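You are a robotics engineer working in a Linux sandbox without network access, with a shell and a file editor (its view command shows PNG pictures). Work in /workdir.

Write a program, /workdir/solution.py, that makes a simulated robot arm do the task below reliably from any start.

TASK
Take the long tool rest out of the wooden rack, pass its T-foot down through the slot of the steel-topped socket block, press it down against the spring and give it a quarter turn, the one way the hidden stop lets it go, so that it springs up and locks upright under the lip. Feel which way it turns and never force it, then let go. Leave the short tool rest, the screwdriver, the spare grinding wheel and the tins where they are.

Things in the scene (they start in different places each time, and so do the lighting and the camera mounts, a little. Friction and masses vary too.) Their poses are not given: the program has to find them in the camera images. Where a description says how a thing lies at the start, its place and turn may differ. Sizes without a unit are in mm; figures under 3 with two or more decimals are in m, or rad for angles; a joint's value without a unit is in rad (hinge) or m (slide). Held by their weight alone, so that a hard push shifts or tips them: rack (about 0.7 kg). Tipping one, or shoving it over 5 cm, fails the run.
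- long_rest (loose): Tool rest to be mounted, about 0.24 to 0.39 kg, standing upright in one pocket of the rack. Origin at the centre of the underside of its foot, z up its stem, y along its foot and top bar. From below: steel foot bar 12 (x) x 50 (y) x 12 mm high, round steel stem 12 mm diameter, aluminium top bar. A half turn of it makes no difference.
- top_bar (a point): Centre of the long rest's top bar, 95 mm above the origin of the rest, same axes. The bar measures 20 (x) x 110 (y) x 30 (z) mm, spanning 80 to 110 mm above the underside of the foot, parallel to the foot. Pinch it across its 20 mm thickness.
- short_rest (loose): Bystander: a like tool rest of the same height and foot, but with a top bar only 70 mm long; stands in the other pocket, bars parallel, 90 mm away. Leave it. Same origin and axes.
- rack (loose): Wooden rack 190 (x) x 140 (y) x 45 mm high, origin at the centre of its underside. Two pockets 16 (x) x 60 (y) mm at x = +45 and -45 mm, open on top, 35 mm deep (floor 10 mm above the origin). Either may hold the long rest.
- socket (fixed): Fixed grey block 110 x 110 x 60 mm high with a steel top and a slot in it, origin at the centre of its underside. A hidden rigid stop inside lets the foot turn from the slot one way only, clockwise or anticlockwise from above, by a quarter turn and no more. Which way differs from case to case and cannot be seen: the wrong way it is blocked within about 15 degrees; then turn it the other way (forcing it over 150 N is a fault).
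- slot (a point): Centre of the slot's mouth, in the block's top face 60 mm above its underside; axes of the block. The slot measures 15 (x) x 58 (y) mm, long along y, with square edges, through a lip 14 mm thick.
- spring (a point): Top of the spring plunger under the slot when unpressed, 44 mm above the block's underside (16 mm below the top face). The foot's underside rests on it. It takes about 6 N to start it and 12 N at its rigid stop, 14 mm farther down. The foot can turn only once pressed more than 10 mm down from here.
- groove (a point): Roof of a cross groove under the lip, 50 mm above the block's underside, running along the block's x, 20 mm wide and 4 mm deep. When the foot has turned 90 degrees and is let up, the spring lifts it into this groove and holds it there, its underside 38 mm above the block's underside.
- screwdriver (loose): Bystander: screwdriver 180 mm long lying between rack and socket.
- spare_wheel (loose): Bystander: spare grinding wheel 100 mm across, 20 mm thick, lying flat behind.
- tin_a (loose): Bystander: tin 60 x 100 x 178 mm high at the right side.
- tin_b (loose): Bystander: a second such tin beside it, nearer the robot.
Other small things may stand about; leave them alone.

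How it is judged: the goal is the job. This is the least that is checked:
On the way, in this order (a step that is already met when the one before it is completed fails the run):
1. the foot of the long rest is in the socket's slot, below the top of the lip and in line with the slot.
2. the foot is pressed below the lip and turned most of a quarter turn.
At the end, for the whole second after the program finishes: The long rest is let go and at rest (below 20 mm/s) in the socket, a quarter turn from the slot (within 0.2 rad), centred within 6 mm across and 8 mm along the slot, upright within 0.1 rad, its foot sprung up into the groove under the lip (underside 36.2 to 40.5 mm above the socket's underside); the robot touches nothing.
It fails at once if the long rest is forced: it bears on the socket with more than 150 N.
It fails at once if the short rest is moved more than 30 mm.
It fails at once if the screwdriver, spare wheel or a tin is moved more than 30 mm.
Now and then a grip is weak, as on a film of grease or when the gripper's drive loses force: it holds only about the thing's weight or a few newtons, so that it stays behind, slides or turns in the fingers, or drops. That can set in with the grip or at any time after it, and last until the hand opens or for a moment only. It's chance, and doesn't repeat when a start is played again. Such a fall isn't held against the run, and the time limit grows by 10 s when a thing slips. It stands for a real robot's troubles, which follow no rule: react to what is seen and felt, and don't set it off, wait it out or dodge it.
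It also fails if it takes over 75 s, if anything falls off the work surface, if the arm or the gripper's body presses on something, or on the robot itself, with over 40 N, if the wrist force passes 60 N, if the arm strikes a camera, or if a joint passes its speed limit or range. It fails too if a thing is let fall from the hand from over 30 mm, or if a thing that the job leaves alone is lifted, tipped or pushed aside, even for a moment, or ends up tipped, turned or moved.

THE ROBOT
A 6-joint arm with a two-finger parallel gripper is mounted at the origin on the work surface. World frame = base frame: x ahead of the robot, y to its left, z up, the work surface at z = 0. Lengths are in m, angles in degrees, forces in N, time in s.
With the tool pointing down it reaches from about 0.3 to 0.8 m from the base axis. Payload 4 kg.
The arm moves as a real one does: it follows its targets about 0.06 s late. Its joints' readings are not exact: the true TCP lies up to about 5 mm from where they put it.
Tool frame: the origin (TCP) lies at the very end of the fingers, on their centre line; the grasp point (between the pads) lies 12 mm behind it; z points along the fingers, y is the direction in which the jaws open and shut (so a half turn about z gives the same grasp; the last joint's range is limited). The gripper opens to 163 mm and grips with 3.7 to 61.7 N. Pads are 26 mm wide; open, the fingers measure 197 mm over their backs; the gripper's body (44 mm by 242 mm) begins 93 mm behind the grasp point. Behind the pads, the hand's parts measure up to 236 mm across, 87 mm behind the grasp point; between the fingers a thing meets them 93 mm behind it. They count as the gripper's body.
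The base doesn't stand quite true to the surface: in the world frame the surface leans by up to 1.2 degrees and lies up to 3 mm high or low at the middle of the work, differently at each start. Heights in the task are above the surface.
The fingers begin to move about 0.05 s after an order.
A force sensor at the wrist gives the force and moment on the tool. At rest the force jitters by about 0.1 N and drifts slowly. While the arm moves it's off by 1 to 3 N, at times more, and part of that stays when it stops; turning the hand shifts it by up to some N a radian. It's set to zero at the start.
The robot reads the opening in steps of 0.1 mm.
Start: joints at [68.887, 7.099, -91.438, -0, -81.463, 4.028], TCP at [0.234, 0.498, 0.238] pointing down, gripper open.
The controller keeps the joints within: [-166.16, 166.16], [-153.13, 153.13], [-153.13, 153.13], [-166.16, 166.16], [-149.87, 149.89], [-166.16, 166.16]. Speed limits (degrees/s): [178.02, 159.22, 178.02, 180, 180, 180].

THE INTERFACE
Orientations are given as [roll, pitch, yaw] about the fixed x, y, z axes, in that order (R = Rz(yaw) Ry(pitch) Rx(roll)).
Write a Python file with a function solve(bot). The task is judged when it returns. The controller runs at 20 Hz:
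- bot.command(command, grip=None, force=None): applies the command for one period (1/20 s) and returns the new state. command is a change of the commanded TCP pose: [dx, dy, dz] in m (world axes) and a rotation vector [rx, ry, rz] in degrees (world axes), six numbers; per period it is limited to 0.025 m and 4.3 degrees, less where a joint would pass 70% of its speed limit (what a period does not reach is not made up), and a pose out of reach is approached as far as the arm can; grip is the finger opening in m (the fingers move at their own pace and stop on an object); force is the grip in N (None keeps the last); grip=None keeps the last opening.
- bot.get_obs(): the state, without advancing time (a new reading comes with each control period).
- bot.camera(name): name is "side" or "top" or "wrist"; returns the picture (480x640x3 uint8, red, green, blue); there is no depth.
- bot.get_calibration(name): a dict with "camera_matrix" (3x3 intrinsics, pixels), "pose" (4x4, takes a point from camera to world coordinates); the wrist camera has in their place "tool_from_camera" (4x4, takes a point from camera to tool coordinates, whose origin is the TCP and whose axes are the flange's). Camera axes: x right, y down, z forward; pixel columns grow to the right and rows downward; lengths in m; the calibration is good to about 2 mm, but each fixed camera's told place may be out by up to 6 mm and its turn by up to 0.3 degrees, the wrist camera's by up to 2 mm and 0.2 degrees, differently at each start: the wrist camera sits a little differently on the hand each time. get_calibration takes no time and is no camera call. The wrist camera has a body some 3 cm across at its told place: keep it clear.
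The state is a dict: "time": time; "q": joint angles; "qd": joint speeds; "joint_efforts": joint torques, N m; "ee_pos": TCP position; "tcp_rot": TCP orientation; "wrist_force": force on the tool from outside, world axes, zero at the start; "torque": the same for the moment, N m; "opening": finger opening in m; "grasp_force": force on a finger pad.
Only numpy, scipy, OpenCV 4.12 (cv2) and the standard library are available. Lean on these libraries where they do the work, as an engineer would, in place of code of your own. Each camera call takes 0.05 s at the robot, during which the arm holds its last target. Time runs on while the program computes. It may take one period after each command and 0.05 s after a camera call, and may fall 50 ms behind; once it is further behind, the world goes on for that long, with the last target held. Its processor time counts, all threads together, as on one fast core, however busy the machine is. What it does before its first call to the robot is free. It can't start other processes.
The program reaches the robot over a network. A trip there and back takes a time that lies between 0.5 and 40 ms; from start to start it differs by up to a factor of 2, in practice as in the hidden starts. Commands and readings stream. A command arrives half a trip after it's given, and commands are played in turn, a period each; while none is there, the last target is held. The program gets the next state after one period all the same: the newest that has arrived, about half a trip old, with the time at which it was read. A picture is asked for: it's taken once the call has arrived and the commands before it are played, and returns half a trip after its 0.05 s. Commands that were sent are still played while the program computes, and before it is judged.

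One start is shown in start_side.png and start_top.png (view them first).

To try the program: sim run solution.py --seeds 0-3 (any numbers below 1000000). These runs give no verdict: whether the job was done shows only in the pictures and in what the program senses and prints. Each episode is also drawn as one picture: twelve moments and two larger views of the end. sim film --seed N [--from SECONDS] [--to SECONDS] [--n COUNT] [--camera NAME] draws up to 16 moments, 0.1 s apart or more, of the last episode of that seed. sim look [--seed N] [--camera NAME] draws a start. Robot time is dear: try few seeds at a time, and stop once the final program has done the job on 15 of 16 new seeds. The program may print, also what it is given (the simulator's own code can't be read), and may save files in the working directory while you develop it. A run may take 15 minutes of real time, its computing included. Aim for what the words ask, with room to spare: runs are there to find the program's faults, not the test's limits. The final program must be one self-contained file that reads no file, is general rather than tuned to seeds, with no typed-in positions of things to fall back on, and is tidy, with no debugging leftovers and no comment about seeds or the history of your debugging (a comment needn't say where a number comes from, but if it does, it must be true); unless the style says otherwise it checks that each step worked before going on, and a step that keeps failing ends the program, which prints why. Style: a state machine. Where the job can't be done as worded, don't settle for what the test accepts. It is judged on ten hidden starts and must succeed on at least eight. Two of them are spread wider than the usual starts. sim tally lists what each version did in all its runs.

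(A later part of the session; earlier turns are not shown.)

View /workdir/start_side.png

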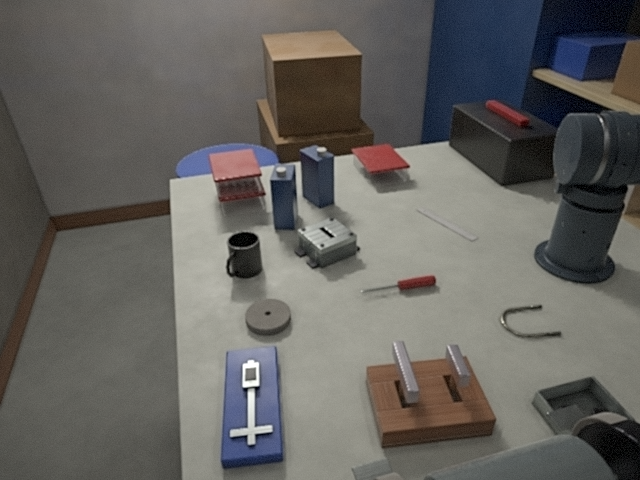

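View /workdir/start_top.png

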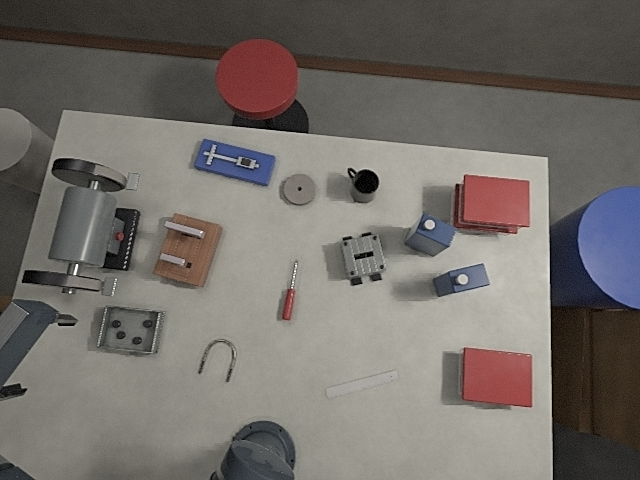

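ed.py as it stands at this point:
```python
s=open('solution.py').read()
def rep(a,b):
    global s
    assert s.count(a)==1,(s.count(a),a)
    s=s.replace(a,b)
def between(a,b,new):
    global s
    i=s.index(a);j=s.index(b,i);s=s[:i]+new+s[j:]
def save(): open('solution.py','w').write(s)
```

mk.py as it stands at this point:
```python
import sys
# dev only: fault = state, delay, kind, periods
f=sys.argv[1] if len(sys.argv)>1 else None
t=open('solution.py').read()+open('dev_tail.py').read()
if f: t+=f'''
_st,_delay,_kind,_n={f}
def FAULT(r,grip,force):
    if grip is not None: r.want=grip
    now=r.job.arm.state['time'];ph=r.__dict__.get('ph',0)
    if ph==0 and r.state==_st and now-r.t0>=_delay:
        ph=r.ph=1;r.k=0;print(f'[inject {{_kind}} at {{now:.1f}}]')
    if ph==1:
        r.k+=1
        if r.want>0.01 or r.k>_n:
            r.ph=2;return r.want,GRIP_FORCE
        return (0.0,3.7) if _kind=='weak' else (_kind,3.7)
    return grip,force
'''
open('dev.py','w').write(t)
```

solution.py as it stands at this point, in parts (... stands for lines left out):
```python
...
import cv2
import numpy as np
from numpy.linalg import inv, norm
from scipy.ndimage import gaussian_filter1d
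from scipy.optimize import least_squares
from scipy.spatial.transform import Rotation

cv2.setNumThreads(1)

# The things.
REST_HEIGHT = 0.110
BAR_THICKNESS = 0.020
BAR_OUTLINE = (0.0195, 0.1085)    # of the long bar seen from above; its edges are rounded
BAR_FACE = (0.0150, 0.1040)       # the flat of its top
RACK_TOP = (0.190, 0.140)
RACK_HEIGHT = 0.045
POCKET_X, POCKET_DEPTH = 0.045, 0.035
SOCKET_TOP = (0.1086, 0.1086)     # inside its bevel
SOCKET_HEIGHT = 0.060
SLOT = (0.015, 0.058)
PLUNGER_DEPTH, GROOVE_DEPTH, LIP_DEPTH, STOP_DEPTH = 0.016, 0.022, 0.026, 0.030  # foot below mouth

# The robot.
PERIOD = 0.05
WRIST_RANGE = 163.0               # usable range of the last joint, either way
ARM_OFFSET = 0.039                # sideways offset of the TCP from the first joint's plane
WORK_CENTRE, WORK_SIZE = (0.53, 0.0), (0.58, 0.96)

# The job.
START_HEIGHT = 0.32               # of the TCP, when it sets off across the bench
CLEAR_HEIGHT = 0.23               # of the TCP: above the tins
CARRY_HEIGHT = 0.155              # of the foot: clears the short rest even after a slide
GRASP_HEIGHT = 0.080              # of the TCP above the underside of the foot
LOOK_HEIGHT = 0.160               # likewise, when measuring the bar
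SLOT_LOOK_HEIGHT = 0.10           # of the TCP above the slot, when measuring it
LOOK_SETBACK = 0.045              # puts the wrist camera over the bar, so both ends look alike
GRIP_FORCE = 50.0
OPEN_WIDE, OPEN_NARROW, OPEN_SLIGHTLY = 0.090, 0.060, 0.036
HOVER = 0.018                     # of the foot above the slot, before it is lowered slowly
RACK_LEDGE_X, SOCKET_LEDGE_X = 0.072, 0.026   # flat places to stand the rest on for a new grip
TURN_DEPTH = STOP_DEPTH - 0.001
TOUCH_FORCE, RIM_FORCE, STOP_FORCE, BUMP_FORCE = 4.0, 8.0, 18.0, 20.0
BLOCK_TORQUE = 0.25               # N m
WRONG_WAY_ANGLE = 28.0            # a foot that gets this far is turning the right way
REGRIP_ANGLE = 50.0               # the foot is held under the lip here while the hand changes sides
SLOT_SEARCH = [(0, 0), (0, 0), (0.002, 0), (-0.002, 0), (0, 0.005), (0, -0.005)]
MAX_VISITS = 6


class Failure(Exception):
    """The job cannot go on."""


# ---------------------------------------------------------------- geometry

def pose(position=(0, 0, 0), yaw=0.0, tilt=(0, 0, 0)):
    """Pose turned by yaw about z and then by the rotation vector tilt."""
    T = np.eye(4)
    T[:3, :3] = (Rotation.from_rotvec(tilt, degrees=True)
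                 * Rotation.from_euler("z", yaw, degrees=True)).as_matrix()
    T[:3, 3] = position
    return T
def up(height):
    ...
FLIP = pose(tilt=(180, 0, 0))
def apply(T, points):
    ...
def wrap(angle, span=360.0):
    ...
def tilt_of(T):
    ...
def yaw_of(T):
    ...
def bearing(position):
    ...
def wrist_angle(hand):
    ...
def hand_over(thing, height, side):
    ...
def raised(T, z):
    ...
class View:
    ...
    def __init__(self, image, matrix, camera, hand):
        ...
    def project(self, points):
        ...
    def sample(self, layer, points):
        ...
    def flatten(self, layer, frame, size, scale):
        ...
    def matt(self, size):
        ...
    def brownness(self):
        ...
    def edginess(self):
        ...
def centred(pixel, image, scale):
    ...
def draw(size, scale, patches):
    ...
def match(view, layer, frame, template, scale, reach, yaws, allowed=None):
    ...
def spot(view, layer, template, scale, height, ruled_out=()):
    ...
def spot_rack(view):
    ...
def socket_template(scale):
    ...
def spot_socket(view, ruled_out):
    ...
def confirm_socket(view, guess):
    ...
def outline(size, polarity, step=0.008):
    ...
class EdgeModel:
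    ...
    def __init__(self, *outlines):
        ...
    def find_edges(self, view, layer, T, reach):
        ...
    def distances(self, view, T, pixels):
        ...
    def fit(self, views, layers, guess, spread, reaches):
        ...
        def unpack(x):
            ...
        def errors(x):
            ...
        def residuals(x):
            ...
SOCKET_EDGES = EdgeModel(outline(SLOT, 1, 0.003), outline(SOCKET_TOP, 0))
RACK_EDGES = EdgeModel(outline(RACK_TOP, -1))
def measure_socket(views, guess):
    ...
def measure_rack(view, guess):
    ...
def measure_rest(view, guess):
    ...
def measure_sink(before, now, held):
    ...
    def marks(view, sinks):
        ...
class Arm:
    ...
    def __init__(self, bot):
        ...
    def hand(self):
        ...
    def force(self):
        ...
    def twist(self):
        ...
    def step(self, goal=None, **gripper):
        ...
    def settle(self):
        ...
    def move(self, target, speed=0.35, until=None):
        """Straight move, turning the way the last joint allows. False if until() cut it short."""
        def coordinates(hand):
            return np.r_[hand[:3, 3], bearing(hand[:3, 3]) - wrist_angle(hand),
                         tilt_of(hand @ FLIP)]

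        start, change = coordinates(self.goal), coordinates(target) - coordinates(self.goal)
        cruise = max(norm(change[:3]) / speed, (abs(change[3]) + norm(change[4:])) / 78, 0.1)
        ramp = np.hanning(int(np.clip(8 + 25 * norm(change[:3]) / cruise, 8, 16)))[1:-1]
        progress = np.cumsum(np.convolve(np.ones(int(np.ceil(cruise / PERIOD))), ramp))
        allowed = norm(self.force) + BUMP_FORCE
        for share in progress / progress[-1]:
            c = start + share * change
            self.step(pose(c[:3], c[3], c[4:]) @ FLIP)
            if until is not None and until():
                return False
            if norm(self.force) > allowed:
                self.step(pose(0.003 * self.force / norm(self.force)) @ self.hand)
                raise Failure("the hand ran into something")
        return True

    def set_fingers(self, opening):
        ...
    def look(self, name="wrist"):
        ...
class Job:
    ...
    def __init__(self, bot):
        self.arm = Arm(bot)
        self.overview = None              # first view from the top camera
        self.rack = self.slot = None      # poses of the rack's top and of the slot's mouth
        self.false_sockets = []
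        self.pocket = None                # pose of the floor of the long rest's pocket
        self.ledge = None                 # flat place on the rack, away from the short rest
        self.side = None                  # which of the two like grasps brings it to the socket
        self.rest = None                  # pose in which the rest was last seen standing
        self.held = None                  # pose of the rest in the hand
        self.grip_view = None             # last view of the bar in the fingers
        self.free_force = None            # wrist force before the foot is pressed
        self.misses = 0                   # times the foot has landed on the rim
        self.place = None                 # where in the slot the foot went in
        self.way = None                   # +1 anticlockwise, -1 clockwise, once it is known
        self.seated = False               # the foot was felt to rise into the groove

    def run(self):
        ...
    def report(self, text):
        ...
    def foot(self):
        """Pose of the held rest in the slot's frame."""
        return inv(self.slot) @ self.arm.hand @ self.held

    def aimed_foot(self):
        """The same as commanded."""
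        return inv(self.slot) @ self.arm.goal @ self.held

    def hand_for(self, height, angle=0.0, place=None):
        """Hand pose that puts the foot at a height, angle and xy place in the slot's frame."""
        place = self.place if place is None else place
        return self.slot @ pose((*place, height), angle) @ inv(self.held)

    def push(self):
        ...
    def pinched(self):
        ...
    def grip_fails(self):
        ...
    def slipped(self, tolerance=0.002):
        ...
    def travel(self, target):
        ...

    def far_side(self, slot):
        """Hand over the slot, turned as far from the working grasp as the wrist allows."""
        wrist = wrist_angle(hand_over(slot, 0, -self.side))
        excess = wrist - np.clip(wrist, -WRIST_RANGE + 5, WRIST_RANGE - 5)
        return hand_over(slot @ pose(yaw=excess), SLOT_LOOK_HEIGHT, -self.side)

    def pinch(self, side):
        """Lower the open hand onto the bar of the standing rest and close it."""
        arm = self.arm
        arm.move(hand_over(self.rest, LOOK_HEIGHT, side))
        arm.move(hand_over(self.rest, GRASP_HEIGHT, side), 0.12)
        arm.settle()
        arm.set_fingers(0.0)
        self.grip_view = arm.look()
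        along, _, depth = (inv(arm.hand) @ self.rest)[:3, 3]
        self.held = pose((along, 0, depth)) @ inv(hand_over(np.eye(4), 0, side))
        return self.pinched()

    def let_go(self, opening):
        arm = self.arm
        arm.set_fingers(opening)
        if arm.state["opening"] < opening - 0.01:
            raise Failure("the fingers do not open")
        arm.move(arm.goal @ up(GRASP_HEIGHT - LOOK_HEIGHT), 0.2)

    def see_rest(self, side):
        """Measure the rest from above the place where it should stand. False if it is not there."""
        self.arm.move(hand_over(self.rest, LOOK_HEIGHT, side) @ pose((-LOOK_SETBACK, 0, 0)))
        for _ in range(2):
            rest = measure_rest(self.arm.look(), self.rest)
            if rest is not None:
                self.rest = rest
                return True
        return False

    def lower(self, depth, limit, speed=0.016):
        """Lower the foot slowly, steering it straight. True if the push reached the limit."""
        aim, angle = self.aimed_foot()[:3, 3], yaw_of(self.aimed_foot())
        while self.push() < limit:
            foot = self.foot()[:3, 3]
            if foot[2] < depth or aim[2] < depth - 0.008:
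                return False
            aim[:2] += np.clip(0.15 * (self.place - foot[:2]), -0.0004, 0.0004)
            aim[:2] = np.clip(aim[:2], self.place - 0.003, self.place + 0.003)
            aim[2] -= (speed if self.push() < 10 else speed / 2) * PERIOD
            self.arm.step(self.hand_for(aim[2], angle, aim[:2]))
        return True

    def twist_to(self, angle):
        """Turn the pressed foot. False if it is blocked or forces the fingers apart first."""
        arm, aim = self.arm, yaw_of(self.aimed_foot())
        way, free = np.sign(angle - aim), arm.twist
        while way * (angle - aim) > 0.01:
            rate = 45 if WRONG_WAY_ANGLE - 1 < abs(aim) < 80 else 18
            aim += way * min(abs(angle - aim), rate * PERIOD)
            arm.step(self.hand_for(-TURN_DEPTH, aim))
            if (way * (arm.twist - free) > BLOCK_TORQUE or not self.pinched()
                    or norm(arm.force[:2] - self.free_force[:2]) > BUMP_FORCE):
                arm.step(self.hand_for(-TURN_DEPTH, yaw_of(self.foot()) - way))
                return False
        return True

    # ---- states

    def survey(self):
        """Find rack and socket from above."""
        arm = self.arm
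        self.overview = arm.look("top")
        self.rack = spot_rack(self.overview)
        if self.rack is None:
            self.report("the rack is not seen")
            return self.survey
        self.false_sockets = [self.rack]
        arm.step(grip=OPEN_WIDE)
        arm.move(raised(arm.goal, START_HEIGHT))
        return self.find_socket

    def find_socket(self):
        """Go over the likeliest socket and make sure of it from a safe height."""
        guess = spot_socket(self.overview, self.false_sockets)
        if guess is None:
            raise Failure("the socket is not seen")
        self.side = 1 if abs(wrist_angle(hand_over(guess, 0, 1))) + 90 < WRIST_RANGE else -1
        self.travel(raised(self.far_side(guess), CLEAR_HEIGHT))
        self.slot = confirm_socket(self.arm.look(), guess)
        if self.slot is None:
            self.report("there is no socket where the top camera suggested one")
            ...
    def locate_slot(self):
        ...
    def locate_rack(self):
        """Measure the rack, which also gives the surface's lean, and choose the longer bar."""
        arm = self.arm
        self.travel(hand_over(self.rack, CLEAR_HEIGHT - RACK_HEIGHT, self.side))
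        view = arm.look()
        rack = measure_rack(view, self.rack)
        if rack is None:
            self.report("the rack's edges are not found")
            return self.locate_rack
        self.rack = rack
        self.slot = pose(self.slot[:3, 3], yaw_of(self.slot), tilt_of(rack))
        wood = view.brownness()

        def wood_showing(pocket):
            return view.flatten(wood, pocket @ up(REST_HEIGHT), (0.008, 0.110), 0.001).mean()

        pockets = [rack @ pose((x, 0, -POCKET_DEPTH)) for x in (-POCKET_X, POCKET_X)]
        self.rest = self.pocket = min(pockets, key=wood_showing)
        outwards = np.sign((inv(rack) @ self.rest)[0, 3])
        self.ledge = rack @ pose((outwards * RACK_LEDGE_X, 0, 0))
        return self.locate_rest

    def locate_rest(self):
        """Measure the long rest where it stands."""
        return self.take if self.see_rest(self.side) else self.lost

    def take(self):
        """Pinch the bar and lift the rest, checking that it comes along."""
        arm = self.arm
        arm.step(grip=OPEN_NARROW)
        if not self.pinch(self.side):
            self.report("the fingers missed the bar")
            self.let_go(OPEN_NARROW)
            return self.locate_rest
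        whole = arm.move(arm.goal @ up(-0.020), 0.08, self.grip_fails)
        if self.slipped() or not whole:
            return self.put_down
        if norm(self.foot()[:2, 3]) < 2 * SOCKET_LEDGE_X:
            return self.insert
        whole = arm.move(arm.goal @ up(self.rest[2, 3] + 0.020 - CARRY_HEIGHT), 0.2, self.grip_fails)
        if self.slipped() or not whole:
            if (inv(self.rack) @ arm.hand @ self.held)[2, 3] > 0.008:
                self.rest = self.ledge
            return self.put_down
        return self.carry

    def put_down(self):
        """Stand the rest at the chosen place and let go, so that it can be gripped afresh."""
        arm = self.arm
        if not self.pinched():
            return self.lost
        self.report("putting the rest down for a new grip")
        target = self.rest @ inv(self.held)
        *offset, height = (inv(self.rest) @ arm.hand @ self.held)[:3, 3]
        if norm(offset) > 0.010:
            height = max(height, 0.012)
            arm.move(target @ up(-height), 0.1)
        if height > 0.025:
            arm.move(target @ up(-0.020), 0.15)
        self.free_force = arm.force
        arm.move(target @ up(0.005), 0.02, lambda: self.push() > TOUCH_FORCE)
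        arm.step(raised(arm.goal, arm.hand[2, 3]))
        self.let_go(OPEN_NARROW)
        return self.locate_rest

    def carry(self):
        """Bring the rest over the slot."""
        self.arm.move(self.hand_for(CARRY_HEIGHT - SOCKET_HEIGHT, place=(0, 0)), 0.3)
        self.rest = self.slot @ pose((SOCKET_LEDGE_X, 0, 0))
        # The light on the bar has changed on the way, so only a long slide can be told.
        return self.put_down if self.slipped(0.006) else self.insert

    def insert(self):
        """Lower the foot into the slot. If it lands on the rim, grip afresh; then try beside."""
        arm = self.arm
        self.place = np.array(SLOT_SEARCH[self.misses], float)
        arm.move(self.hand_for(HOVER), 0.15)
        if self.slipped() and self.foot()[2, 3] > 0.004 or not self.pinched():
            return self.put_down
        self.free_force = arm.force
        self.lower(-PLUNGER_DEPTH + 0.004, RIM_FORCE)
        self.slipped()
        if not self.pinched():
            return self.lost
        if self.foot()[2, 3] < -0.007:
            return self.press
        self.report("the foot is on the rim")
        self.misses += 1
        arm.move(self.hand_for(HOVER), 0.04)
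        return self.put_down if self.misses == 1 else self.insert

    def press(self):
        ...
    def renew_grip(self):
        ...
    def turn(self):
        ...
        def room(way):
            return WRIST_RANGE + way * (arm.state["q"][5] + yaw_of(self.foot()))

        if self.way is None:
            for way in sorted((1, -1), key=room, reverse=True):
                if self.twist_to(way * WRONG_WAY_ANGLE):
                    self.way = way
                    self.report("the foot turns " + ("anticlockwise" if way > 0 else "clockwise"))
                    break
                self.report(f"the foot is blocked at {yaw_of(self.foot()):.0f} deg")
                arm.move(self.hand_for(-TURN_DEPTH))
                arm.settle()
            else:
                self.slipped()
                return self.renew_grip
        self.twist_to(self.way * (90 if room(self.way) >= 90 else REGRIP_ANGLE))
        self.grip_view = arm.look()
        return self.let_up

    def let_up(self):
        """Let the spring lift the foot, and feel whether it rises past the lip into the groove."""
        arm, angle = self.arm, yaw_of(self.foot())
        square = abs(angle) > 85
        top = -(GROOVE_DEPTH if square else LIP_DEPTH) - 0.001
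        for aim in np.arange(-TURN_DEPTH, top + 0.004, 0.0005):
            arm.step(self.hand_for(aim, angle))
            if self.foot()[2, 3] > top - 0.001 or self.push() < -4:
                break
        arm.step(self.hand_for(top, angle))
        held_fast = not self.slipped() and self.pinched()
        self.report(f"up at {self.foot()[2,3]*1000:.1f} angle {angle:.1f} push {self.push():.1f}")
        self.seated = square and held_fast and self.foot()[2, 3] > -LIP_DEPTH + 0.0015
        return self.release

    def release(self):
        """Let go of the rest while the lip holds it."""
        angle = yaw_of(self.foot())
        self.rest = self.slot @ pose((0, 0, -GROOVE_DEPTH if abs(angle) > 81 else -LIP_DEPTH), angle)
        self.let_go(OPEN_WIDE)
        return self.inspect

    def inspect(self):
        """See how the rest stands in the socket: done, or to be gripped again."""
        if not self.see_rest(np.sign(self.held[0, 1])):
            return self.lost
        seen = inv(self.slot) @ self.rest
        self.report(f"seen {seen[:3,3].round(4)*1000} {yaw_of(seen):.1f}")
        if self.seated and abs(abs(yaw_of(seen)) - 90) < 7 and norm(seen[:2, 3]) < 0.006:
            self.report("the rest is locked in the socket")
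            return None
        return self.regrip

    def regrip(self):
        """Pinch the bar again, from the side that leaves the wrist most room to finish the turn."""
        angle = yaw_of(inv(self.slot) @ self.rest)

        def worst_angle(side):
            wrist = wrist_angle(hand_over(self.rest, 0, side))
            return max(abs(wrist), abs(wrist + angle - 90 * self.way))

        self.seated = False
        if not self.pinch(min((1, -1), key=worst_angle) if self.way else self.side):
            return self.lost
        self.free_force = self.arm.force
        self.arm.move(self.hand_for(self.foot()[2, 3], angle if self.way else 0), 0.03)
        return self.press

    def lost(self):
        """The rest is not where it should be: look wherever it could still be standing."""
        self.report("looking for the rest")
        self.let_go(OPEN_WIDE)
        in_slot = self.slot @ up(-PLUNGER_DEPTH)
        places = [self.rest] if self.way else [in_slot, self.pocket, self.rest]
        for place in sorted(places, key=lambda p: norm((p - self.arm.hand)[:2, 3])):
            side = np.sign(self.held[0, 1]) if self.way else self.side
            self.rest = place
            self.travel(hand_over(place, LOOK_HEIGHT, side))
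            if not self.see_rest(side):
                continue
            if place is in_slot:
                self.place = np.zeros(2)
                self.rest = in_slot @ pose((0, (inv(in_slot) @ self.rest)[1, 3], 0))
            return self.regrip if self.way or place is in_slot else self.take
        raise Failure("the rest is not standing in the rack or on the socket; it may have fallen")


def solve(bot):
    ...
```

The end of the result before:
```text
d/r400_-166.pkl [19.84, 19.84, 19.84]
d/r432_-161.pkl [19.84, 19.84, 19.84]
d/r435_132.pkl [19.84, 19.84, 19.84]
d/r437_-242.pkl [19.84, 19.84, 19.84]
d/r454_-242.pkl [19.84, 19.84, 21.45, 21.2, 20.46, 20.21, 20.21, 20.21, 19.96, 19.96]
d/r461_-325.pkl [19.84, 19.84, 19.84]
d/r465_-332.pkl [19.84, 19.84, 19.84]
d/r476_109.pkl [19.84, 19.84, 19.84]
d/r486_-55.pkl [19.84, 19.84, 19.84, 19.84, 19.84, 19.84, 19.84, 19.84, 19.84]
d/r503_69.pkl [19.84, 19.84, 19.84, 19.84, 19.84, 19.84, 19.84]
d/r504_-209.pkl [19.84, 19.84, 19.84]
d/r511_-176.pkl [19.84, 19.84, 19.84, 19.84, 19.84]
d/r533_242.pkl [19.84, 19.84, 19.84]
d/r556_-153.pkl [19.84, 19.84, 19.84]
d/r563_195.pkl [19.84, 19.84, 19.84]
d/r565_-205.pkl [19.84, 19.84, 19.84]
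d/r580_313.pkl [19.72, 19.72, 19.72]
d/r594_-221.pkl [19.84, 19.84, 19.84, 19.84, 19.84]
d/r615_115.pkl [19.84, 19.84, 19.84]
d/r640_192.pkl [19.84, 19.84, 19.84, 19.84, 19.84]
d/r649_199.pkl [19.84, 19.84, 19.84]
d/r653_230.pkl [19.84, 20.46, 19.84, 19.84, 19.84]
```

```bash
cd /workdir; python3 - <<'E'
from ed import *
rep("SLOT_SEARCH = [(0, 0), (0, 0), (0.002, 0), (-0.002, 0), (0, 0.005), (0, -0.005)]","""# Errors of the foot's xy in the hand to try in turn; a fresh grip is taken before the second zero.
SLOT_SEARCH = [(0, 0), (0.002, 0), (-0.002, 0), (0, 0), (0, 0.005), (0, -0.005)]""")
rep("MAX_VISITS = 6","MAX_VISITS = 8")
rep("TURN_DEPTH = STOP_DEPTH - 0.001","TURN_DEPTH = STOP_DEPTH - 0.0005")
rep("BAR_THICKNESS = 0.020\n","REST_WEIGHT = 3.0\nBAR_THICKNESS = 0.020\nBAR_HEIGHT = 0.095                # of its centre\n")
rep("        self.place = None                 # where in the slot the foot went in\n","")
rep("        self.rest = None                  # pose in which the rest was last seen standing\n","        self.place = None                 # where the rest should be standing when it is not held\n        self.rest = None                  # pose in which it was last seen there\n")
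rep("        self.free_force = None            # wrist force before the foot is pressed","        self.free_force = None            # wrist force with the rest hanging free")
between("    def hand_for(","    def push(",'''    def hand_for(self, height, angle=0.0, xy=(0, 0)):
        """Hand pose that puts the foot at a height, angle and xy position in the slot's frame."""
        return self.slot @ pose((*xy, height), angle) @ inv(self.held)

    def assume_lean(self, x, y):
        """Take the rest to be tilted about its bar, so that its foot is off by x and y."""
        tilt = np.degrees((y / BAR_HEIGHT, -x / BAR_HEIGHT, 0))
        self.held = self.held @ up(BAR_HEIGHT) @ pose(tilt=tilt) @ up(-BAR_HEIGHT)

''')
rep('''        arm.settle()
        arm.set_fingers(0.0)
        self.grip_view = arm.look()
        along,''','''        arm.settle()
        self.free_force = arm.force - (0, 0, REST_WEIGHT)
        self.close_squarely()
        along,''')
rep("    def pinch(self, side):",'''    def close_squarely(self):
        """Close the fingers. A bar that jams askew keeps them a little apart: ease and repeat."""
        arm = self.arm
        arm.set_fingers(0.0)
        for _ in range(3):
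            if arm.state["opening"] < BAR_THICKNESS - 0.0001:
                break
            print("askew", arm.state["opening"])
            arm.set_fingers(BAR_THICKNESS + 0.003)
            arm.set_fingers(0.0)
        self.grip_view = arm.look()

    def pinch(self, side):''')
between("    def see_rest(","    def twist_to",'''    def see_rest(self, side):
        """Measure the rest from above its place. Returns the pose seen, or None.

        A bar far off to one side is leaning or rocking, so the grasp stays over the foot."""
        self.arm.move(hand_over(self.place, LOOK_HEIGHT, side) @ pose((-LOOK_SETBACK, 0, 0)))
        for _ in range(2):
            seen = measure_rest(self.arm.look(), self.place)
            if seen is not None:
                across = (inv(self.place) @ seen)[0, 3]
                self.rest = seen @ pose((np.clip(across, -0.002, 0.002) - across, 0, 0))
                return seen
        return None

    def lower(self, depth, limit, speed=0.016):
        """Lower the foot slowly, steering it down the slot. True if the push reached the limit."""
        aim, angle = self.aimed_foot()[:3, 3], yaw_of(self.aimed_foot())
        while self.push() < limit:
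            foot = self.foot()[:3, 3]
            if foot[2] < depth or aim[2] < depth - 0.008 or not self.pinched():
                return False
            aim[:2] = np.clip(aim[:2] - np.clip(0.15 * foot[:2], -0.0004, 0.0004), -0.003, 0.003)
            aim[2] -= (speed if self.push() < 10 else speed / 2) * PERIOD
            self.arm.step(self.hand_for(aim[2], angle, aim[:2]))
        return True

''')
rep('''                    or norm(arm.force[:2] - self.free_force[:2]) > BUMP_FORCE):''','''                    or norm(arm.force - self.free_force) > STOP_FORCE + BUMP_FORCE):''')
rep("self.rest = self.pocket = min(pockets, key=wood_showing)","self.place = self.pocket = min(pockets, key=wood_showing)")
rep("(inv(rack) @ self.rest)[0, 3]","(inv(rack) @ self.pocket)[0, 3]")
rep("return self.take if self.see_rest(self.side) else self.lost","return self.lost if self.see_rest(self.side) is None else self.take")
rep("                self.rest = self.ledge\n","                self.rest = self.place = self.ledge\n")
between("        self.free_force = arm.force\n        arm.move(target @ up(0.005)","    def turn(",'''        arm.settle()
        limit = self.push() + TOUCH_FORCE
        arm.move(target @ up(0.005), 0.012, lambda: self.push() > limit)
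        arm.move(raised(arm.goal, arm.hand[2, 3] + 0.0005))
        self.let_go(OPEN_NARROW)
        return self.locate_rest

    def carry(self):
        """Bring the rest over the slot."""
        self.arm.move(self.hand_for(CARRY_HEIGHT - SOCKET_HEIGHT), 0.3)
        self.rest = self.place = self.slot @ pose((SOCKET_LEDGE_X, 0, 0))
        # The light on the bar has changed on the way, so only a long slide can be told.
        return self.put_down if self.slipped(0.006) else self.insert

    def insert(self):
        """Lower the foot into the slot. If it lands on the rim, lift it and try beside."""
        arm = self.arm
        if self.misses == len(SLOT_SEARCH):
            raise Failure("the foot does not go into the slot")
        error = np.array(SLOT_SEARCH[self.misses])
        self.assume_lean(*error)
        arm.move(self.hand_for(HOVER), 0.1, lambda: not self.pinched())
        if (self.slipped() and self.foot()[2, 3] > 0.004) or not self.pinched():
            return self.put_down
        self.free_force = arm.force
        self.lower(-PLUNGER_DEPTH + 0.004, RIM_FORCE)
        slipped = self.slipped()
        if not self.pinched():
            return self.lost
        if self.foot()[2, 3] < -0.007:
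            return self.press
        self.report("the foot is on the rim")
        arm.move(self.hand_for(HOVER), 0.04)
        self.assume_lean(*-error)
        if slipped:
            return self.put_down
        self.misses += 1
        return self.put_down if SLOT_SEARCH[self.misses % len(SLOT_SEARCH)] == (0, 0) else self.insert

    def press(self):
        """Press the foot down against the spring until its stop is felt."""
        arm, angle = self.arm, yaw_of(self.aimed_foot())
        felt = self.lower(-STOP_DEPTH - 0.008, STOP_FORCE)
        lowest = inv(self.slot) @ arm.hand
        arm.move(self.hand_for(self.foot()[2, 3] + STOP_DEPTH - TURN_DEPTH, angle))
        self.slipped()
        depth = -(lowest @ self.held)[2, 3]
        if not felt or depth < STOP_DEPTH - 0.008:
            self.report("the foot did not go down to the spring's stop")
            return self.release if self.way else self.renew_grip
        self.report(f"stop at {depth*1000:.1f}")
        self.slot = self.slot @ up(STOP_DEPTH - depth)
        return self.turn

    def renew_grip(self):
        """Stand the rest gently on the plunger, and open and close the fingers at once.

        In the open slot it is barely stable, so the hand stays around the bar."""
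        arm = self.arm
        if not self.pinched():
            return self.lost
        self.report("renewing the grip")
        arm.move(self.hand_for(-PLUNGER_DEPTH + 0.007), 0.03)
        self.slipped()
        self.lower(-PLUNGER_DEPTH - 0.005, self.push() + 0.6 * REST_WEIGHT, 0.008)
        arm.step(self.hand_for(self.foot()[2, 3]))
        standing = self.slot @ up(-PLUNGER_DEPTH)
        sink = (inv(arm.hand) @ standing)[2, 3] - GRASP_HEIGHT
        for _ in range(2):
            arm.step(grip=OPEN_SLIGHTLY)
        arm.move(arm.goal @ up(sink), 0.1)
        self.close_squarely()
        self.held[2, 3] = (inv(arm.hand) @ standing)[2, 3]
        return self.press if self.pinched() else self.lost

''')
rep("        arm.step(self.hand_for(top, angle))\n","        arm.step(self.hand_for(min(top, self.foot()[2, 3] + 0.0005), angle))\n")
rep("        self.rest = self.slot @ pose((0, 0, -GROOVE_DEPTH if abs(angle) > 81 else -LIP_DEPTH), angle)\n","        depth = GROOVE_DEPTH if abs(angle) > 81 else LIP_DEPTH\n        self.place = self.slot @ pose((0, 0, -depth), angle)\n")
rep('''        if not self.see_rest(np.sign(self.held[0, 1])):
            return self.lost
        seen = inv(self.slot) @ self.rest
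''','''        seen = self.see_rest(np.sign(self.held[0, 1]))
        if seen is None:
            return self.lost
        seen = inv(self.slot) @ seen
''')
rep("        self.free_force = self.arm.force\n        self.arm.move(self.hand_for(self.foot()","        self.arm.move(self.hand_for(self.foot()")
between("        places = [self.rest] if","        raise Failure(\"the rest is not",'''        places = [self.place] if self.way else [in_slot, self.pocket, self.place]
        side = np.sign(self.held[0, 1]) if self.way else self.side
        for self.place in sorted(places, key=lambda place: norm((place - self.arm.hand)[:2, 3])):
            self.travel(hand_over(self.place, LOOK_HEIGHT, side))
            if self.see_rest(side) is not None:
                return self.regrip if self.way or self.place is in_slot else self.take
''')
save()
E
cat > jl.py <<'E'
_t=Job.turn
def _turn(self):
    global WRIST_RANGE
    if self.way is None: WRIST_RANGE=50
    try: return _t(self)
    finally: WRIST_RANGE=163
Job.turn=_turn
E
python3 mk.py; cat jl.py >> dev.py; sim run dev.py --seeds 17,22 | grep -v drawn; python3 mk.py "('insert',0.6,0.024,2)"; sim run dev.py --seeds 19 | grep -v drawn; python3 mk.py "('take',4.0,0.0215,6)"; sim run dev.py --seeds 20 | grep -v drawn
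```

```text
seed 17: ran (44.83 s, 0.91 s of it while the program computed)
  peaks (forces smoothed over 0.04 s; joint_speed as a share of its limit): {'wrist_N': 19.64, 'joint_speed': 0.44}
  printed:
    spot 0.76 spot 0.85 confirm 0.84
    support 1.0 [-0.0018  0.0001]
    bar score 0.53
    sink 1.0 0.83; sink 0.0 0.82; sink 0.0 0.59; sink 0.0 0.84; sink 0.5 0.89; sink 0.0 0.84;  24.6 s: stop at 31.3
     25.3 s: the foot is blocked at -10 deg
     27.4 s: the foot turns anticlockwise
    sink 0.5 0.89;  29.1 s: up at -27.0 angle 49.8 push 10.2
    bar score 0.53
     31.7 s: seen [ -1.    0.4 -26. ] 50.8
    sink -0.5 0.88;  38.2 s: stop at 30.1
    sink -0.5 0.92;  40.6 s: up at -22.2 angle 90.1 push 8.0
    bar score 0.57
     43.3 s: seen [  1.7   1.8 -22. ] 90.1
     43.3 s: the rest is locked in the socket
    503_69 survey@0.0 find_socket@1.3 locate_slot@4.4 locate_rack@8.4 locate_rest@11.0 take@12.2 carry@17.2 insert@19.0 press@22.6 turn@24.6 let_up@28.2 release@29.1 inspect@30.7 regrip@31.7 press@36.8 turn@38.2 let_up@39.7 release@40.6 inspect@42.2
seed 22: ran (53.91 s, 1.03 s of it while the program computed)
  peaks (forces smoothed over 0.04 s; joint_speed as a share of its limit): {'wrist_N': 25.76, 'joint_speed': 0.43}
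  printed:
    spot 0.69 spot 0.87 confirm 0.86
    support 1.0 [-0.0003 -0.0004]
    bar score 0.63
    sink 0.0 0.96; sink -0.5 0.91; sink -0.5 0.84; sink 0.0 0.89; sink 0.0 0.92; sink 0.0 0.92;  25.4 s: stop at 33.7
     26.1 s: the foot is blocked at 12 deg
     28.3 s: the foot turns clockwise
    sink 0.0 0.94;  30.1 s: up at -27.5 angle -50.0 push 11.1
    bar score 0.53
     32.8 s: seen [  0.8   0.1 -26. ] -49.5
    sink -14.5 0.83;  39.6 s: the bar slid 14 mm up
     39.6 s: the foot did not go down to the spring's stop
    bar score 0.57
     42.3 s: seen [ -1.3  -0.2 -26. ] -49.0
    sink 0.5 0.89;  47.0 s: stop at 30.2
    sink 0.5 0.82;  49.6 s: up at -23.1 angle -90.1 push 8.7
    bar score 0.6
     52.4 s: seen [  1.1  -1.1 -22. ] -89.2
     52.4 s: the rest is locked in the socket
    553_-162 survey@0.0 find_socket@1.3 locate_slot@4.5 locate_rack@8.6 locate_rest@11.2 take@12.4 carry@17.6 insert@19.5 press@23.1 turn@25.4 let_up@29.1 release@30.1 inspect@31.7 regrip@32.8 press@37.9 release@39.6 inspect@41.2 regrip@42.3 press@45.6 turn@47.0 let_up@48.6 release@49.6 inspect@51.2
2 run
seed 19: ran (51.36 s, 1.15 s of it while the program computed)
  peaks (forces smoothed over 0.04 s; joint_speed as a share of its limit): {'wrist_N': 26.57, 'joint_speed': 0.43}
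  printed:
    spot 0.72 spot 0.85 confirm 0.77
    support 1.0 [0.     0.0011]
    bar score 0.65
    sink 0.0 0.95; sink -0.5 0.85; sink 0.0 0.79; [inject 0.024 at 21.4]
     21.8 s: the bar is not where it was in the fingers
     21.8 s: looking for the rest
    bar score 0.69
    sink 0.0 0.87;  30.9 s: stop at 30.1
     31.6 s: the foot is blocked at 10 deg
     33.8 s: the foot turns clockwise
    sink 0.0 0.96;  35.5 s: up at -27.2 angle -50.0 push 9.9
    bar score 0.53
     38.2 s: seen [ -0.2  -0.9 -26. ] -50.5
    sink 0.0 0.88;  44.7 s: stop at 30.1
    sink -0.5 0.95;  47.1 s: up at -22.7 angle -90.0 push 7.8
    bar score 0.52
     49.8 s: seen [  1.8   1.4 -22. ] -89.0
     49.8 s: the rest is locked in the socket
    400_-166 survey@0.0 find_socket@1.3 locate_slot@4.3 locate_rack@8.5 locate_rest@11.8 take@13.1 carry@18.2 insert@20.8 put_down@21.8 lost@21.8 regrip@25.8 press@29.2 turn@30.9 let_up@34.6 release@35.5 inspect@37.0 regrip@38.2 press@43.3 turn@44.7 let_up@46.1 release@47.1 inspect@48.7
1 run
seed 20: ran (19.04 s, 0.7 s of it while the program computed)
  peaks (forces smoothed over 0.04 s; joint_speed as a share of its limit): {'wrist_N': 46.77, 'joint_speed': 0.42}
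  printed:
    spot 0.77 spot 0.77 confirm 0.88
    support 1.0 [-0.0005  0.    ]
    bar score 0.68
    sink 0.0 0.92; [inject 0.0215 at 17.0]
    sink 30.0 0.18;  17.4 s: the bar is not where it was in the fingers
     17.4 s: putting the rest down for a new grip
     17.7 s: giving up: the hand ran into something
    454_-242 survey@0.0 find_socket@1.3 locate_slot@4.8 locate_rack@8.9 locate_rest@11.7 take@13.0 put_down@17.4
1 run
```

```bash
cd /workdir; python3 - <<'E'
from ed import *
import re, ed
between("    def put_down(self):","    def carry(",'''    def put_down(self):
        """Stand the rest at its place and let go, so that it can be gripped afresh."""
        arm = self.arm
        if not self.pinched():
            return self.lost
        self.report("putting the rest down for a new grip")
        target, limit = self.rest @ inv(self.held), arm.force[2] + RIM_FORCE

        def stop():
            return arm.force[2] > limit or not self.pinched()

        *offset, height = (inv(self.rest) @ arm.hand @ self.held)[:3, 3]
        if norm(offset) > 0.010:
            arm.move(target @ up(-max(height, 0.012)), 0.1)
        if height > 0.025 and not stop():
            arm.move(target @ up(-0.018), 0.1, stop)
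        arm.settle()
        limit = min(limit, arm.force[2] + TOUCH_FORCE)
        if not stop():
            arm.move(target @ up(0.005), 0.012, stop)
        if not self.pinched():
            return self.lost
        arm.move(raised(arm.goal, arm.hand[2, 3] + 0.0005))
        self.let_go(OPEN_NARROW)
        return self.locate_rest

''')
rep('''        for self.place in sorted(places, key=lambda place: norm((place - self.arm.hand)[:2, 3])):
            self.travel(hand_over(self.place, LOOK_HEIGHT, side))
            if self.see_rest(side) is not None:
                return self.regrip if self.way or self.place is in_slot else self.take
''','''        for place in sorted(places, key=lambda place: norm((place - self.arm.hand)[:2, 3])):
            self.place = place
            self.travel(hand_over(place, LOOK_HEIGHT, side))
            if self.see_rest(side) is not None:
                return self.regrip if self.way or place is in_slot else self.take
''')
rep('''        self.misses += 1
        return self.put_down if SLOT_SEARCH[self.misses % len(SLOT_SEARCH)] == (0, 0) else self.insert
''','''        self.misses += 1
        if self.misses == len(SLOT_SEARCH):
            raise Failure("the foot does not go into the slot")
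        return self.put_down if SLOT_SEARCH[self.misses] == (0, 0) else self.insert
''')
rep('''        arm = self.arm
        if self.misses == len(SLOT_SEARCH):
            raise Failure("the foot does not go into the slot")
        error = np.array(SLOT_SEARCH[self.misses])
''','''        arm, error = self.arm, np.array(SLOT_SEARCH[self.misses])
''')
rep('''            print("askew", arm.state["opening"])\n''','''            self.report("the bar sits askew in the fingers")\n''')
rep('''            self.report("the rest is locked in the socket")''','''            self.report(f"the rest is locked in the socket, turned {yaw_of(seen):.0f} deg and "
                        f"{norm(seen[:2, 3]) * 1000:.1f} mm off centre")''')
keep=[l for l in ed.s.split('\n') if not re.match(r'''\s+(print\((["']|f"sink)|self\.report\(f"(stop at|up at|seen ))''',l)]
ed.s='\n'.join(keep)
between('# The things.','class Failure','''# The things.
REST_HEIGHT = 0.110
REST_WEIGHT = 3.0                 # roughly
BAR_THICKNESS = 0.020
BAR_HEIGHT = 0.095                # of its centre
BAR_OUTLINE = (0.0195, 0.1085)    # of the long bar seen from above; its edges are rounded
BAR_FACE = (0.0150, 0.1040)       # the flat of its top
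RACK_TOP = (0.190, 0.140)
RACK_HEIGHT = 0.045
POCKET_X, POCKET_DEPTH = 0.045, 0.035
SOCKET_TOP = (0.1086, 0.1086)     # inside its bevel
SOCKET_HEIGHT = 0.060
SLOT = (0.015, 0.058)
# Depth of the foot's underside below the slot's mouth: on the unpressed plunger, in the groove,
# under the lip, and at the spring's stop.
PLUNGER_DEPTH, GROOVE_DEPTH, LIP_DEPTH, STOP_DEPTH = 0.016, 0.022, 0.026, 0.030

# The robot.
PERIOD = 0.05
TURN_RATE = 78.0                  # of the hand in free moves, degrees a second
WRIST_RANGE = 163.0               # usable range of the last joint, either way
ARM_OFFSET = 0.039                # sideways offset of the TCP from the first joint's plane
WORK_CENTRE, WORK_SIZE = (0.53, 0.0), (0.58, 0.96)    # area searched, within the arm's reach

# The job.
START_HEIGHT = 0.32               # of the TCP, when it sets off across the bench
CLEAR_HEIGHT = 0.23               # of the TCP: above the tins
CARRY_HEIGHT = 0.155              # of the foot: clears the short rest even after a slide
GRASP_HEIGHT = 0.080              # of the TCP above the underside of the foot
LOOK_HEIGHT = 0.160               # likewise, when measuring the bar
LOOK_SETBACK = 0.045              # puts the wrist camera over the bar, so both ends look alike
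SLOT_LOOK_HEIGHT = 0.10           # of the TCP above the slot, when measuring it
HOVER = 0.018                     # of the foot above the slot, before it is lowered slowly
TURN_DEPTH = STOP_DEPTH - 0.0005
RACK_LEDGE_X, SOCKET_LEDGE_X = 0.072, 0.026   # flat places to stand the rest on for a new grip
OPEN_WIDE, OPEN_NARROW, OPEN_SLIGHTLY = 0.090, 0.060, 0.036
GRIP_FORCE = 50.0
TOUCH_FORCE, RIM_FORCE, STOP_FORCE, BUMP_FORCE = 4.0, 8.0, 18.0, 20.0
BLOCK_TORQUE = 0.25               # N m
FREE_ANGLE = 28.0                 # a foot that gets this far is turning the right way
REGRIP_ANGLE = 50.0               # the lip holds the foot here while the hand changes sides
# Errors of the foot's xy in the hand to try in turn; a fresh grip is taken before the second zero.
SLOT_SEARCH = [(0, 0), (0.002, 0), (-0.002, 0), (0, 0), (0, 0.005), (0, -0.005)]
MAX_VISITS = 8                    # to any one state


''')
ed.s=ed.s.replace("WRONG_WAY_ANGLE","FREE_ANGLE").replace(")) / 78, 0.1)",")) / TURN_RATE,\n                     0.1)")
save()
E
awk 'length>100{print FILENAME": "FNR}' solution.py; grep -n "print(" solution.py; python3 -m pyflakes solution.py 2>&1 | head; sed -n '60,/^class Job/p' solution.py
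```

```text
solution.py: 691
477:        print(f"{self.arm.state['time']:5.1f} s: {text}")


class Failure(Exception):
    """The job cannot go on."""


# ---------------------------------------------------------------- geometry

def pose(position=(0, 0, 0), yaw=0.0, tilt=(0, 0, 0)):
    """Pose turned by yaw about z and then by the rotation vector tilt."""
    T = np.eye(4)
    T[:3, :3] = (Rotation.from_rotvec(tilt, degrees=True)
                 * Rotation.from_euler("z", yaw, degrees=True)).as_matrix()
    T[:3, 3] = position
    return T


def up(height):
    return pose((0, 0, height))


FLIP = pose(tilt=(180, 0, 0))


def apply(T, points):
    return np.asarray(points) @ T[:3, :3].T + T[:3, 3]


def wrap(angle, span=360.0):
    return (angle + span / 2) % span - span / 2


def tilt_of(T):
    """Rotation vector of the shortest turn from the vertical to the pose's z axis."""
    axis = np.cross((0, 0, 1), T[:3, 2])
    return axis / max(norm(axis), 1e-12) * np.degrees(np.arctan2(norm(axis), T[2, 2]))


def yaw_of(T):
    level = pose(tilt=-tilt_of(T)) @ T
    return np.degrees(np.arctan2(level[1, 0], level[0, 0]))


def bearing(position):
    """Angle of the first joint with the TCP at this position."""
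    x, y = position[:2]
    return np.degrees(np.arctan2(y, x) + np.arcsin(ARM_OFFSET / np.hypot(x, y)))


def wrist_angle(hand):
    """Angle of the last joint in a downward hand pose."""
    return wrap(bearing(hand[:3, 3]) - yaw_of(hand @ FLIP))


def hand_over(thing, height, side):
    """Downward hand above a thing's origin, jaws across its x axis; side is +1 or -1."""
    return thing @ pose((0, 0, height), 90 * side) @ FLIP


def raised(T, z):
    """The pose moved vertically to the height z."""
    return up(z - T[2, 3]) @ T


# ---------------------------------------------------------------- vision

class View:
    """A picture with its camera's intrinsics and pose, and the hand's pose at the time."""

    def __init__(self, image, matrix, camera, hand):
        self.image, self.matrix, self.camera, self.hand = image, matrix, camera, hand
        self.grey = np.log(cv2.cvtColor(image, cv2.COLOR_RGB2GRAY).astype(np.float32) + 20)

    def project(self, points):
        rays = apply(inv(self.camera), points) @ self.matrix.T
        return rays[..., :2] / rays[..., 2:]

    def sample(self, layer, points):
        pixels = self.project(points).astype(np.float32).reshape(-1, points.shape[-2], 2)
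        values = cv2.remap(layer, pixels, None, cv2.INTER_LINEAR, borderMode=cv2.BORDER_REPLICATE)
        return values.reshape(points.shape[:-1])

    def flatten(self, layer, frame, size, scale):
        """The frame's xy plane as seen from straight above, at scale metres a pixel."""
        half = np.round(np.array(size) / scale / 2).astype(int)
        grid = np.array([[scale, 0, -scale * half[0]], [0, scale, -scale * half[1]],
                         [0, 0, 0], [0, 0, 1]])
        homography = self.matrix @ (inv(self.camera) @ frame)[:3] @ grid
        return cv2.warpPerspective(layer, homography, tuple(2 * half + 1),
                                   flags=cv2.INTER_LINEAR | cv2.WARP_INVERSE_MAP,
                                   borderMode=cv2.BORDER_REPLICATE)

    def matt(self, size):
        """Brightness without the glints that are thinner than size pixels."""
        return np.exp(cv2.morphologyEx(self.grey, cv2.MORPH_OPEN, np.ones((size, size))))

    def brownness(self):
        """High where red exceeds green and green exceeds blue: on wood, in light and in shade."""
        red, green, blue = cv2.split(np.log(cv2.GaussianBlur(self.image, (0, 0), 0.7)
                                            .astype(np.float32) + 20))
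        return 5 * np.minimum(red - green, green - blue)

    def edginess(self):
        """Edge strength of either sign, which on bright metal depends little on the light."""
        colour = cv2.GaussianBlur(np.log(self.image.astype(np.float32) + 20), (0, 0), 0.6)
        slope = np.hypot(cv2.Sobel(colour, -1, 1, 0), cv2.Sobel(colour, -1, 0, 1)).max(2)
        return slope / (slope + 0.4)


def centred(pixel, image, scale):
    """Position in the plane of a pixel of a flattened image."""
    return (np.array(pixel) - (np.array(image.shape[::-1]) - 1) / 2) * scale


def draw(size, scale, patches):
    """Template of the given size made of (centre, size, value) rectangles."""
    half = np.round(np.array(size) / scale / 2).astype(int)
    x, y = np.meshgrid(*(np.arange(-h, h + 1) * scale for h in half))
    template = np.zeros(x.shape, np.float32)
    for (cx, cy), (width, length), value in patches:
        cover = (np.clip((width / 2 - abs(x - cx)) / scale + 0.5, 0, 1)
                 * np.clip((length / 2 - abs(y - cy)) / scale + 0.5, 0, 1))
        template += cover * (value - template)
    return cv2.GaussianBlur(template, (0, 0), 0.7)


def match(view, layer, frame, template, scale, reach, yaws, allowed=None):
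    """Best (score, pose) of a template within reach (x, y) of the frame's origin, in its plane.

    allowed is a mask of the pixels on which the template's centre may lie."""
    span = 2 * np.round(np.array(reach) / scale) * scale
    size = span + (np.array(template.shape[::-1]) - 1) * scale
    found = []
    for yaw in yaws:
        turned = frame @ pose(yaw=yaw)
        scores = cv2.matchTemplate(view.flatten(layer, turned, size, scale), template,
                                   cv2.TM_CCOEFF_NORMED)
        mask = None if allowed is None else view.flatten(allowed, turned, span, scale)
        _, score, _, pixel = cv2.minMaxLoc(scores, mask)
        found.append((score, turned @ pose((*centred(pixel, scores, scale), 0))))
    return max(found, key=lambda item: item[0])


def spot(view, layer, template, scale, height, ruled_out=()):
    """Rough pose of a template anywhere in the work area, but not at a place ruled out; or None."""
    frame = pose((*WORK_CENTRE, height))
    corners = np.array([(-1, -1, 0), (1, -1, 0), (1, 1, 0), (-1, 1, 0)]) * (*WORK_SIZE, 0) / 2
    allowed = np.zeros(layer.shape, np.uint8)
    cv2.fillPoly(allowed, [view.project(apply(frame, corners)).astype(np.int32)], 1)
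    for place in ruled_out:
        cv2.circle(allowed, view.project(place[:3, 3]).astype(int), 25, 0, -1)
    reach = np.full(2, norm(WORK_SIZE) / 2)
    score, found = match(view, layer, frame, template, scale, reach, range(-90, 90, 5), allowed)
    return found if score > 0.45 else None


def spot_rack(view):
    """The rack's top is a brown rectangle."""
    scale = 0.004
    template = draw(np.add(RACK_TOP, 0.04), scale, [((0, 0), RACK_TOP, 1)])
    return spot(view, view.brownness(), template, scale, RACK_HEIGHT)


def socket_template(scale):
    """The socket's top is a dark slot between four dark bolts."""
    bolts = [((x, y), (0.011, 0.011), -0.7) for x in (-0.044, 0.044) for y in (-0.044, 0.044)]
    return draw(SOCKET_TOP, scale, [((0, 0), SLOT, -1)] + bolts)


def spot_socket(view, ruled_out):
    scale = 0.0025
    return spot(view, view.matt(2), socket_template(scale), scale, SOCKET_HEIGHT, ruled_out)


def confirm_socket(view, guess):
    """Better pose of the slot from a wrist view of the guessed place; None if it is not there."""
    scale = 0.0012
    score, slot = match(view, view.matt(5), guess, socket_template(scale), scale, (0.03, 0.03),
                        range(-10, 11, 2))
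    return slot if score > 0.55 else None


def outline(size, polarity, step=0.008):
    """Points on a rectangle's edges: rows of x, y, outward normal and polarity.

    Polarity is +1 where the outside is the brighter, -1 where the inside is, 0 for either."""
    rows = []
    for normal in np.array([(1, 0), (-1, 0), (0, 1), (0, -1)]):
        along = np.array((-normal[1], normal[0]))
        span = abs(along @ size) - 0.004
        count = max(3, int(span / step))
        for s in ((np.arange(count) + 0.5) / count - 0.5) * span:
            rows.append((*(normal * size / 2 + along * s), *normal, polarity))
    return np.array(rows)


class EdgeModel:
    """A flat outline that is fitted to the edges in wrist pictures."""

    def __init__(self, *outlines):
        rows = np.vstack(outlines)
        self.points = np.pad(rows[:, :2], ((0, 0), (0, 1)))
        self.normals = np.pad(rows[:, 2:4], ((0, 0), (0, 1)))
        self.tangents = np.cross((0, 0, 1), self.normals)
        self.polarity = rows[:, 4:]

    def find_edges(self, view, layer, T, reach):
        """Pixels of the strongest edges within reach of the outline, and which are real."""
        across = np.arange(-reach, reach + 1e-6, 0.0002)
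        along = np.linspace(-0.002, 0.002, 7)
        grid = (self.points[:, None, None] + across[:, None, None] * self.normals[:, None, None]
                + along[:, None] * self.tangents[:, None, None])
        slope = gaussian_filter1d(view.sample(layer, apply(T, grid)).mean(2), 2, order=1)
        strength = np.where(self.polarity, slope * self.polarity, abs(slope))
        peak = strength.argmax(1)
        real = (peak > 0) & (peak < len(across) - 1) & (strength.max(1) > 0.01)
        return view.project(apply(T, self.points + across[peak, None] * self.normals)), real

    def distances(self, view, T, pixels):
        start = view.project(apply(T, self.points))
        line = view.project(apply(T, self.points + 0.001 * self.tangents)) - start
        off = pixels - start
        return (off[:, 0] * line[:, 1] - off[:, 1] * line[:, 0]) / norm(line, axis=1)

    def fit(self, views, layers, guess, spread, reaches):
        """Refine a pose. Returns it, the camera's xy error on the hand, and the share of the
        worst side's points that lie on edges.

        spread holds the guess's uncertainty: position, tilt (x, y), yaw, camera error (x, y)."""
        def unpack(x):
            x = x * spread
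            T = guess @ pose(x[:3], x[5], (x[3], x[4], 0))
            return T, x[6:], [pose(-view.hand[:3, :2] @ x[6:]) @ T for view in views]

        def errors(x):
            return np.array([np.where(real, self.distances(view, T, pixels), 1e3)
                             for view, T, (pixels, real) in zip(views, unpack(x)[2], edges)])

        def residuals(x):
            e = errors(x).ravel()
            return np.r_[e / np.hypot(1, e / (reach * 700)), x]

        x = np.zeros(8)
        for reach in reaches:
            edges = [self.find_edges(view, layer, T, reach)
                     for view, layer, T in zip(views, layers, unpack(x)[2])]
            x = least_squares(residuals, x, max_nfev=12, ftol=None, xtol=None, gtol=0.05).x
        near = (abs(errors(x)) < 3).mean(0)
        support = min(near[(self.normals == n).all(1)].mean()
                      for n in np.unique(self.normals, axis=0))
        return (*unpack(x)[:2], support)


SOCKET_EDGES = EdgeModel(outline(SLOT, 1, 0.003), outline(SOCKET_TOP, 0))
RACK_EDGES = EdgeModel(outline(RACK_TOP, -1))


def measure_socket(views, guess):
    """Pose of the slot and the wrist camera's xy error, from two opposite views; or None."""
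    slot, camera_error, support = SOCKET_EDGES.fit(
        views, [view.grey for view in views], guess,
        (0.004, 0.004, 0.004, 0.2, 0.2, 3, 0.002, 0.002), (0.007, 0.004, 0.002, 0.002))
    return (slot, camera_error) if support > 0.4 else None


def measure_rack(view, guess):
    """Pose of the rack's top, with its lean; or None."""
    rack, _, support = RACK_EDGES.fit(
        [view], [view.brownness()], guess, (0.01, 0.01, 0.008, 1, 1, 5, 0, 0),
        (0.02, 0.008, 0.003, 0.002))
    return rack if support > 0.35 else None


def measure_rest(view, guess):
    """Pose of the upright long rest near a guess, from the rim of its bar; or None."""
    layer, face = view.edginess(), guess @ up(REST_HEIGHT)
    for scale, reach, yaws in ((0.0007, 0.020, np.arange(-21, 22, 1.5)),
                               (0.0003, 0.002, np.arange(-1.5, 1.6, 0.5))):
        template = draw(np.add(BAR_OUTLINE, 0.006), scale,
                        [((0, 0), BAR_OUTLINE, 1), ((0, 0), (BAR_FACE[0], BAR_OUTLINE[1]), 2),
                         ((0, 0), BAR_FACE, 0)])
        score, face = match(view, layer, face, template, scale, (reach, reach), yaws)
    return face @ up(-REST_HEIGHT) if score > 0.4 else None


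def measure_sink(before, now, held):
    """How far the rest has sunk in the fingers between two views; None if that is unclear.

    The bar's edges and brush marks lie closer together when it has sunk away from the camera."""
    along = np.arange(0.016, 0.049, 0.008) * np.sign(held[0, 1])
    sinks = np.arange(-70, 61) * 0.0005

    def marks(view, sinks):
        y, z, dy, x = np.meshgrid(along, REST_HEIGHT - sinks, (-0.003, 0, 0.003),
                                  np.linspace(-0.011, 0.011, 111), indexing="ij")
        profile = view.sample(view.grey, apply(view.hand @ held, np.stack((x, y + dy, z), -1)))
        profile = np.sqrt(abs(gaussian_filter1d(profile.mean(2), 1.5, order=1)) + 0.002)
        profile -= gaussian_filter1d(profile, 10)
        return profile / (norm(profile, axis=-1, keepdims=True) + 1e-9)

    likeness = (marks(now, sinks) * marks(before, np.zeros(1))).sum(-1).mean(0)
    return sinks[likeness.argmax()] if likeness.max() > 0.3 else None


# ---------------------------------------------------------------- arm

class Arm:
    """Keeps the commanded hand pose and makes smooth, force-guarded moves."""

    def __init__(self, bot):
        self.bot = bot
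        self.state = bot.get_obs()
        self.goal = self.hand
        self.camera_error = np.zeros(2)

    @property
    def hand(self):
        rotation = Rotation.from_euler("xyz", self.state["tcp_rot"], degrees=True)
        return pose(self.state["ee_pos"], tilt=rotation.as_rotvec(degrees=True))

    @property
    def force(self):
        return np.array(self.state["wrist_force"])

    @property
    def twist(self):
        """Moment about the hand's axis."""
        return self.hand[:3, 2] @ self.state["torque"]

    def step(self, goal=None, **gripper):
        goal = self.goal if goal is None else goal
        turn = Rotation.from_matrix(goal[:3, :3] @ self.goal[:3, :3].T).as_rotvec(degrees=True)
        self.state = self.bot.command(np.r_[goal[:3, 3] - self.goal[:3, 3], turn], **gripper)
        self.goal = goal

    def settle(self):
        for count in range(20):
            self.step()
            if count >= 2 and np.abs(self.state["qd"]).max() < 0.4:
                break
        miss = inv(self.goal) @ self.hand
        if norm(miss[:3, 3]) > 0.010 or abs(yaw_of(miss)) > 4:
            self.goal = self.hand         # the controller did not follow: go on from where it is

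    def move(self, target, speed=0.35, until=None):
        """Straight move, turning the way the last joint allows. False if until() cut it short."""
        def coordinates(hand):
            return np.r_[hand[:3, 3], bearing(hand[:3, 3]) - wrist_angle(hand),
                         tilt_of(hand @ FLIP)]

        start, change = coordinates(self.goal), coordinates(target) - coordinates(self.goal)
        cruise = max(norm(change[:3]) / speed, (abs(change[3]) + norm(change[4:])) / TURN_RATE,
                     0.1)
        ramp = np.hanning(int(np.clip(8 + 25 * norm(change[:3]) / cruise, 8, 16)))[1:-1]
        progress = np.cumsum(np.convolve(np.ones(int(np.ceil(cruise / PERIOD))), ramp))
        allowed = norm(self.force) + BUMP_FORCE
        for share in progress / progress[-1]:
            c = start + share * change
            self.step(pose(c[:3], c[3], c[4:]) @ FLIP)
            if until is not None and until():
                return False
            if norm(self.force) > allowed:
                self.step(pose(0.003 * self.force / norm(self.force)) @ self.hand)
                raise Failure("the hand ran into something")
        return True

    def set_fingers(self, opening):
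        """Move the fingers and wait until they stand still."""
        for count in range(30):
            last = self.state["opening"]
            self.step(grip=opening, force=GRIP_FORCE)
            if count >= 4 and abs(self.state["opening"] - last) < 0.00015:
                break

    def look(self, name="wrist"):
        self.settle()
        image, calibration = self.bot.camera(name), self.bot.get_calibration(name)
        self.state = self.bot.get_obs()
        if name == "wrist":
            camera = self.hand @ pose((*self.camera_error, 0)) @ calibration["tool_from_camera"]
        else:
            camera = np.array(calibration["pose"])
        return View(image, np.array(calibration["camera_matrix"]), camera, self.hand)


# ---------------------------------------------------------------- the job

class Job:
```

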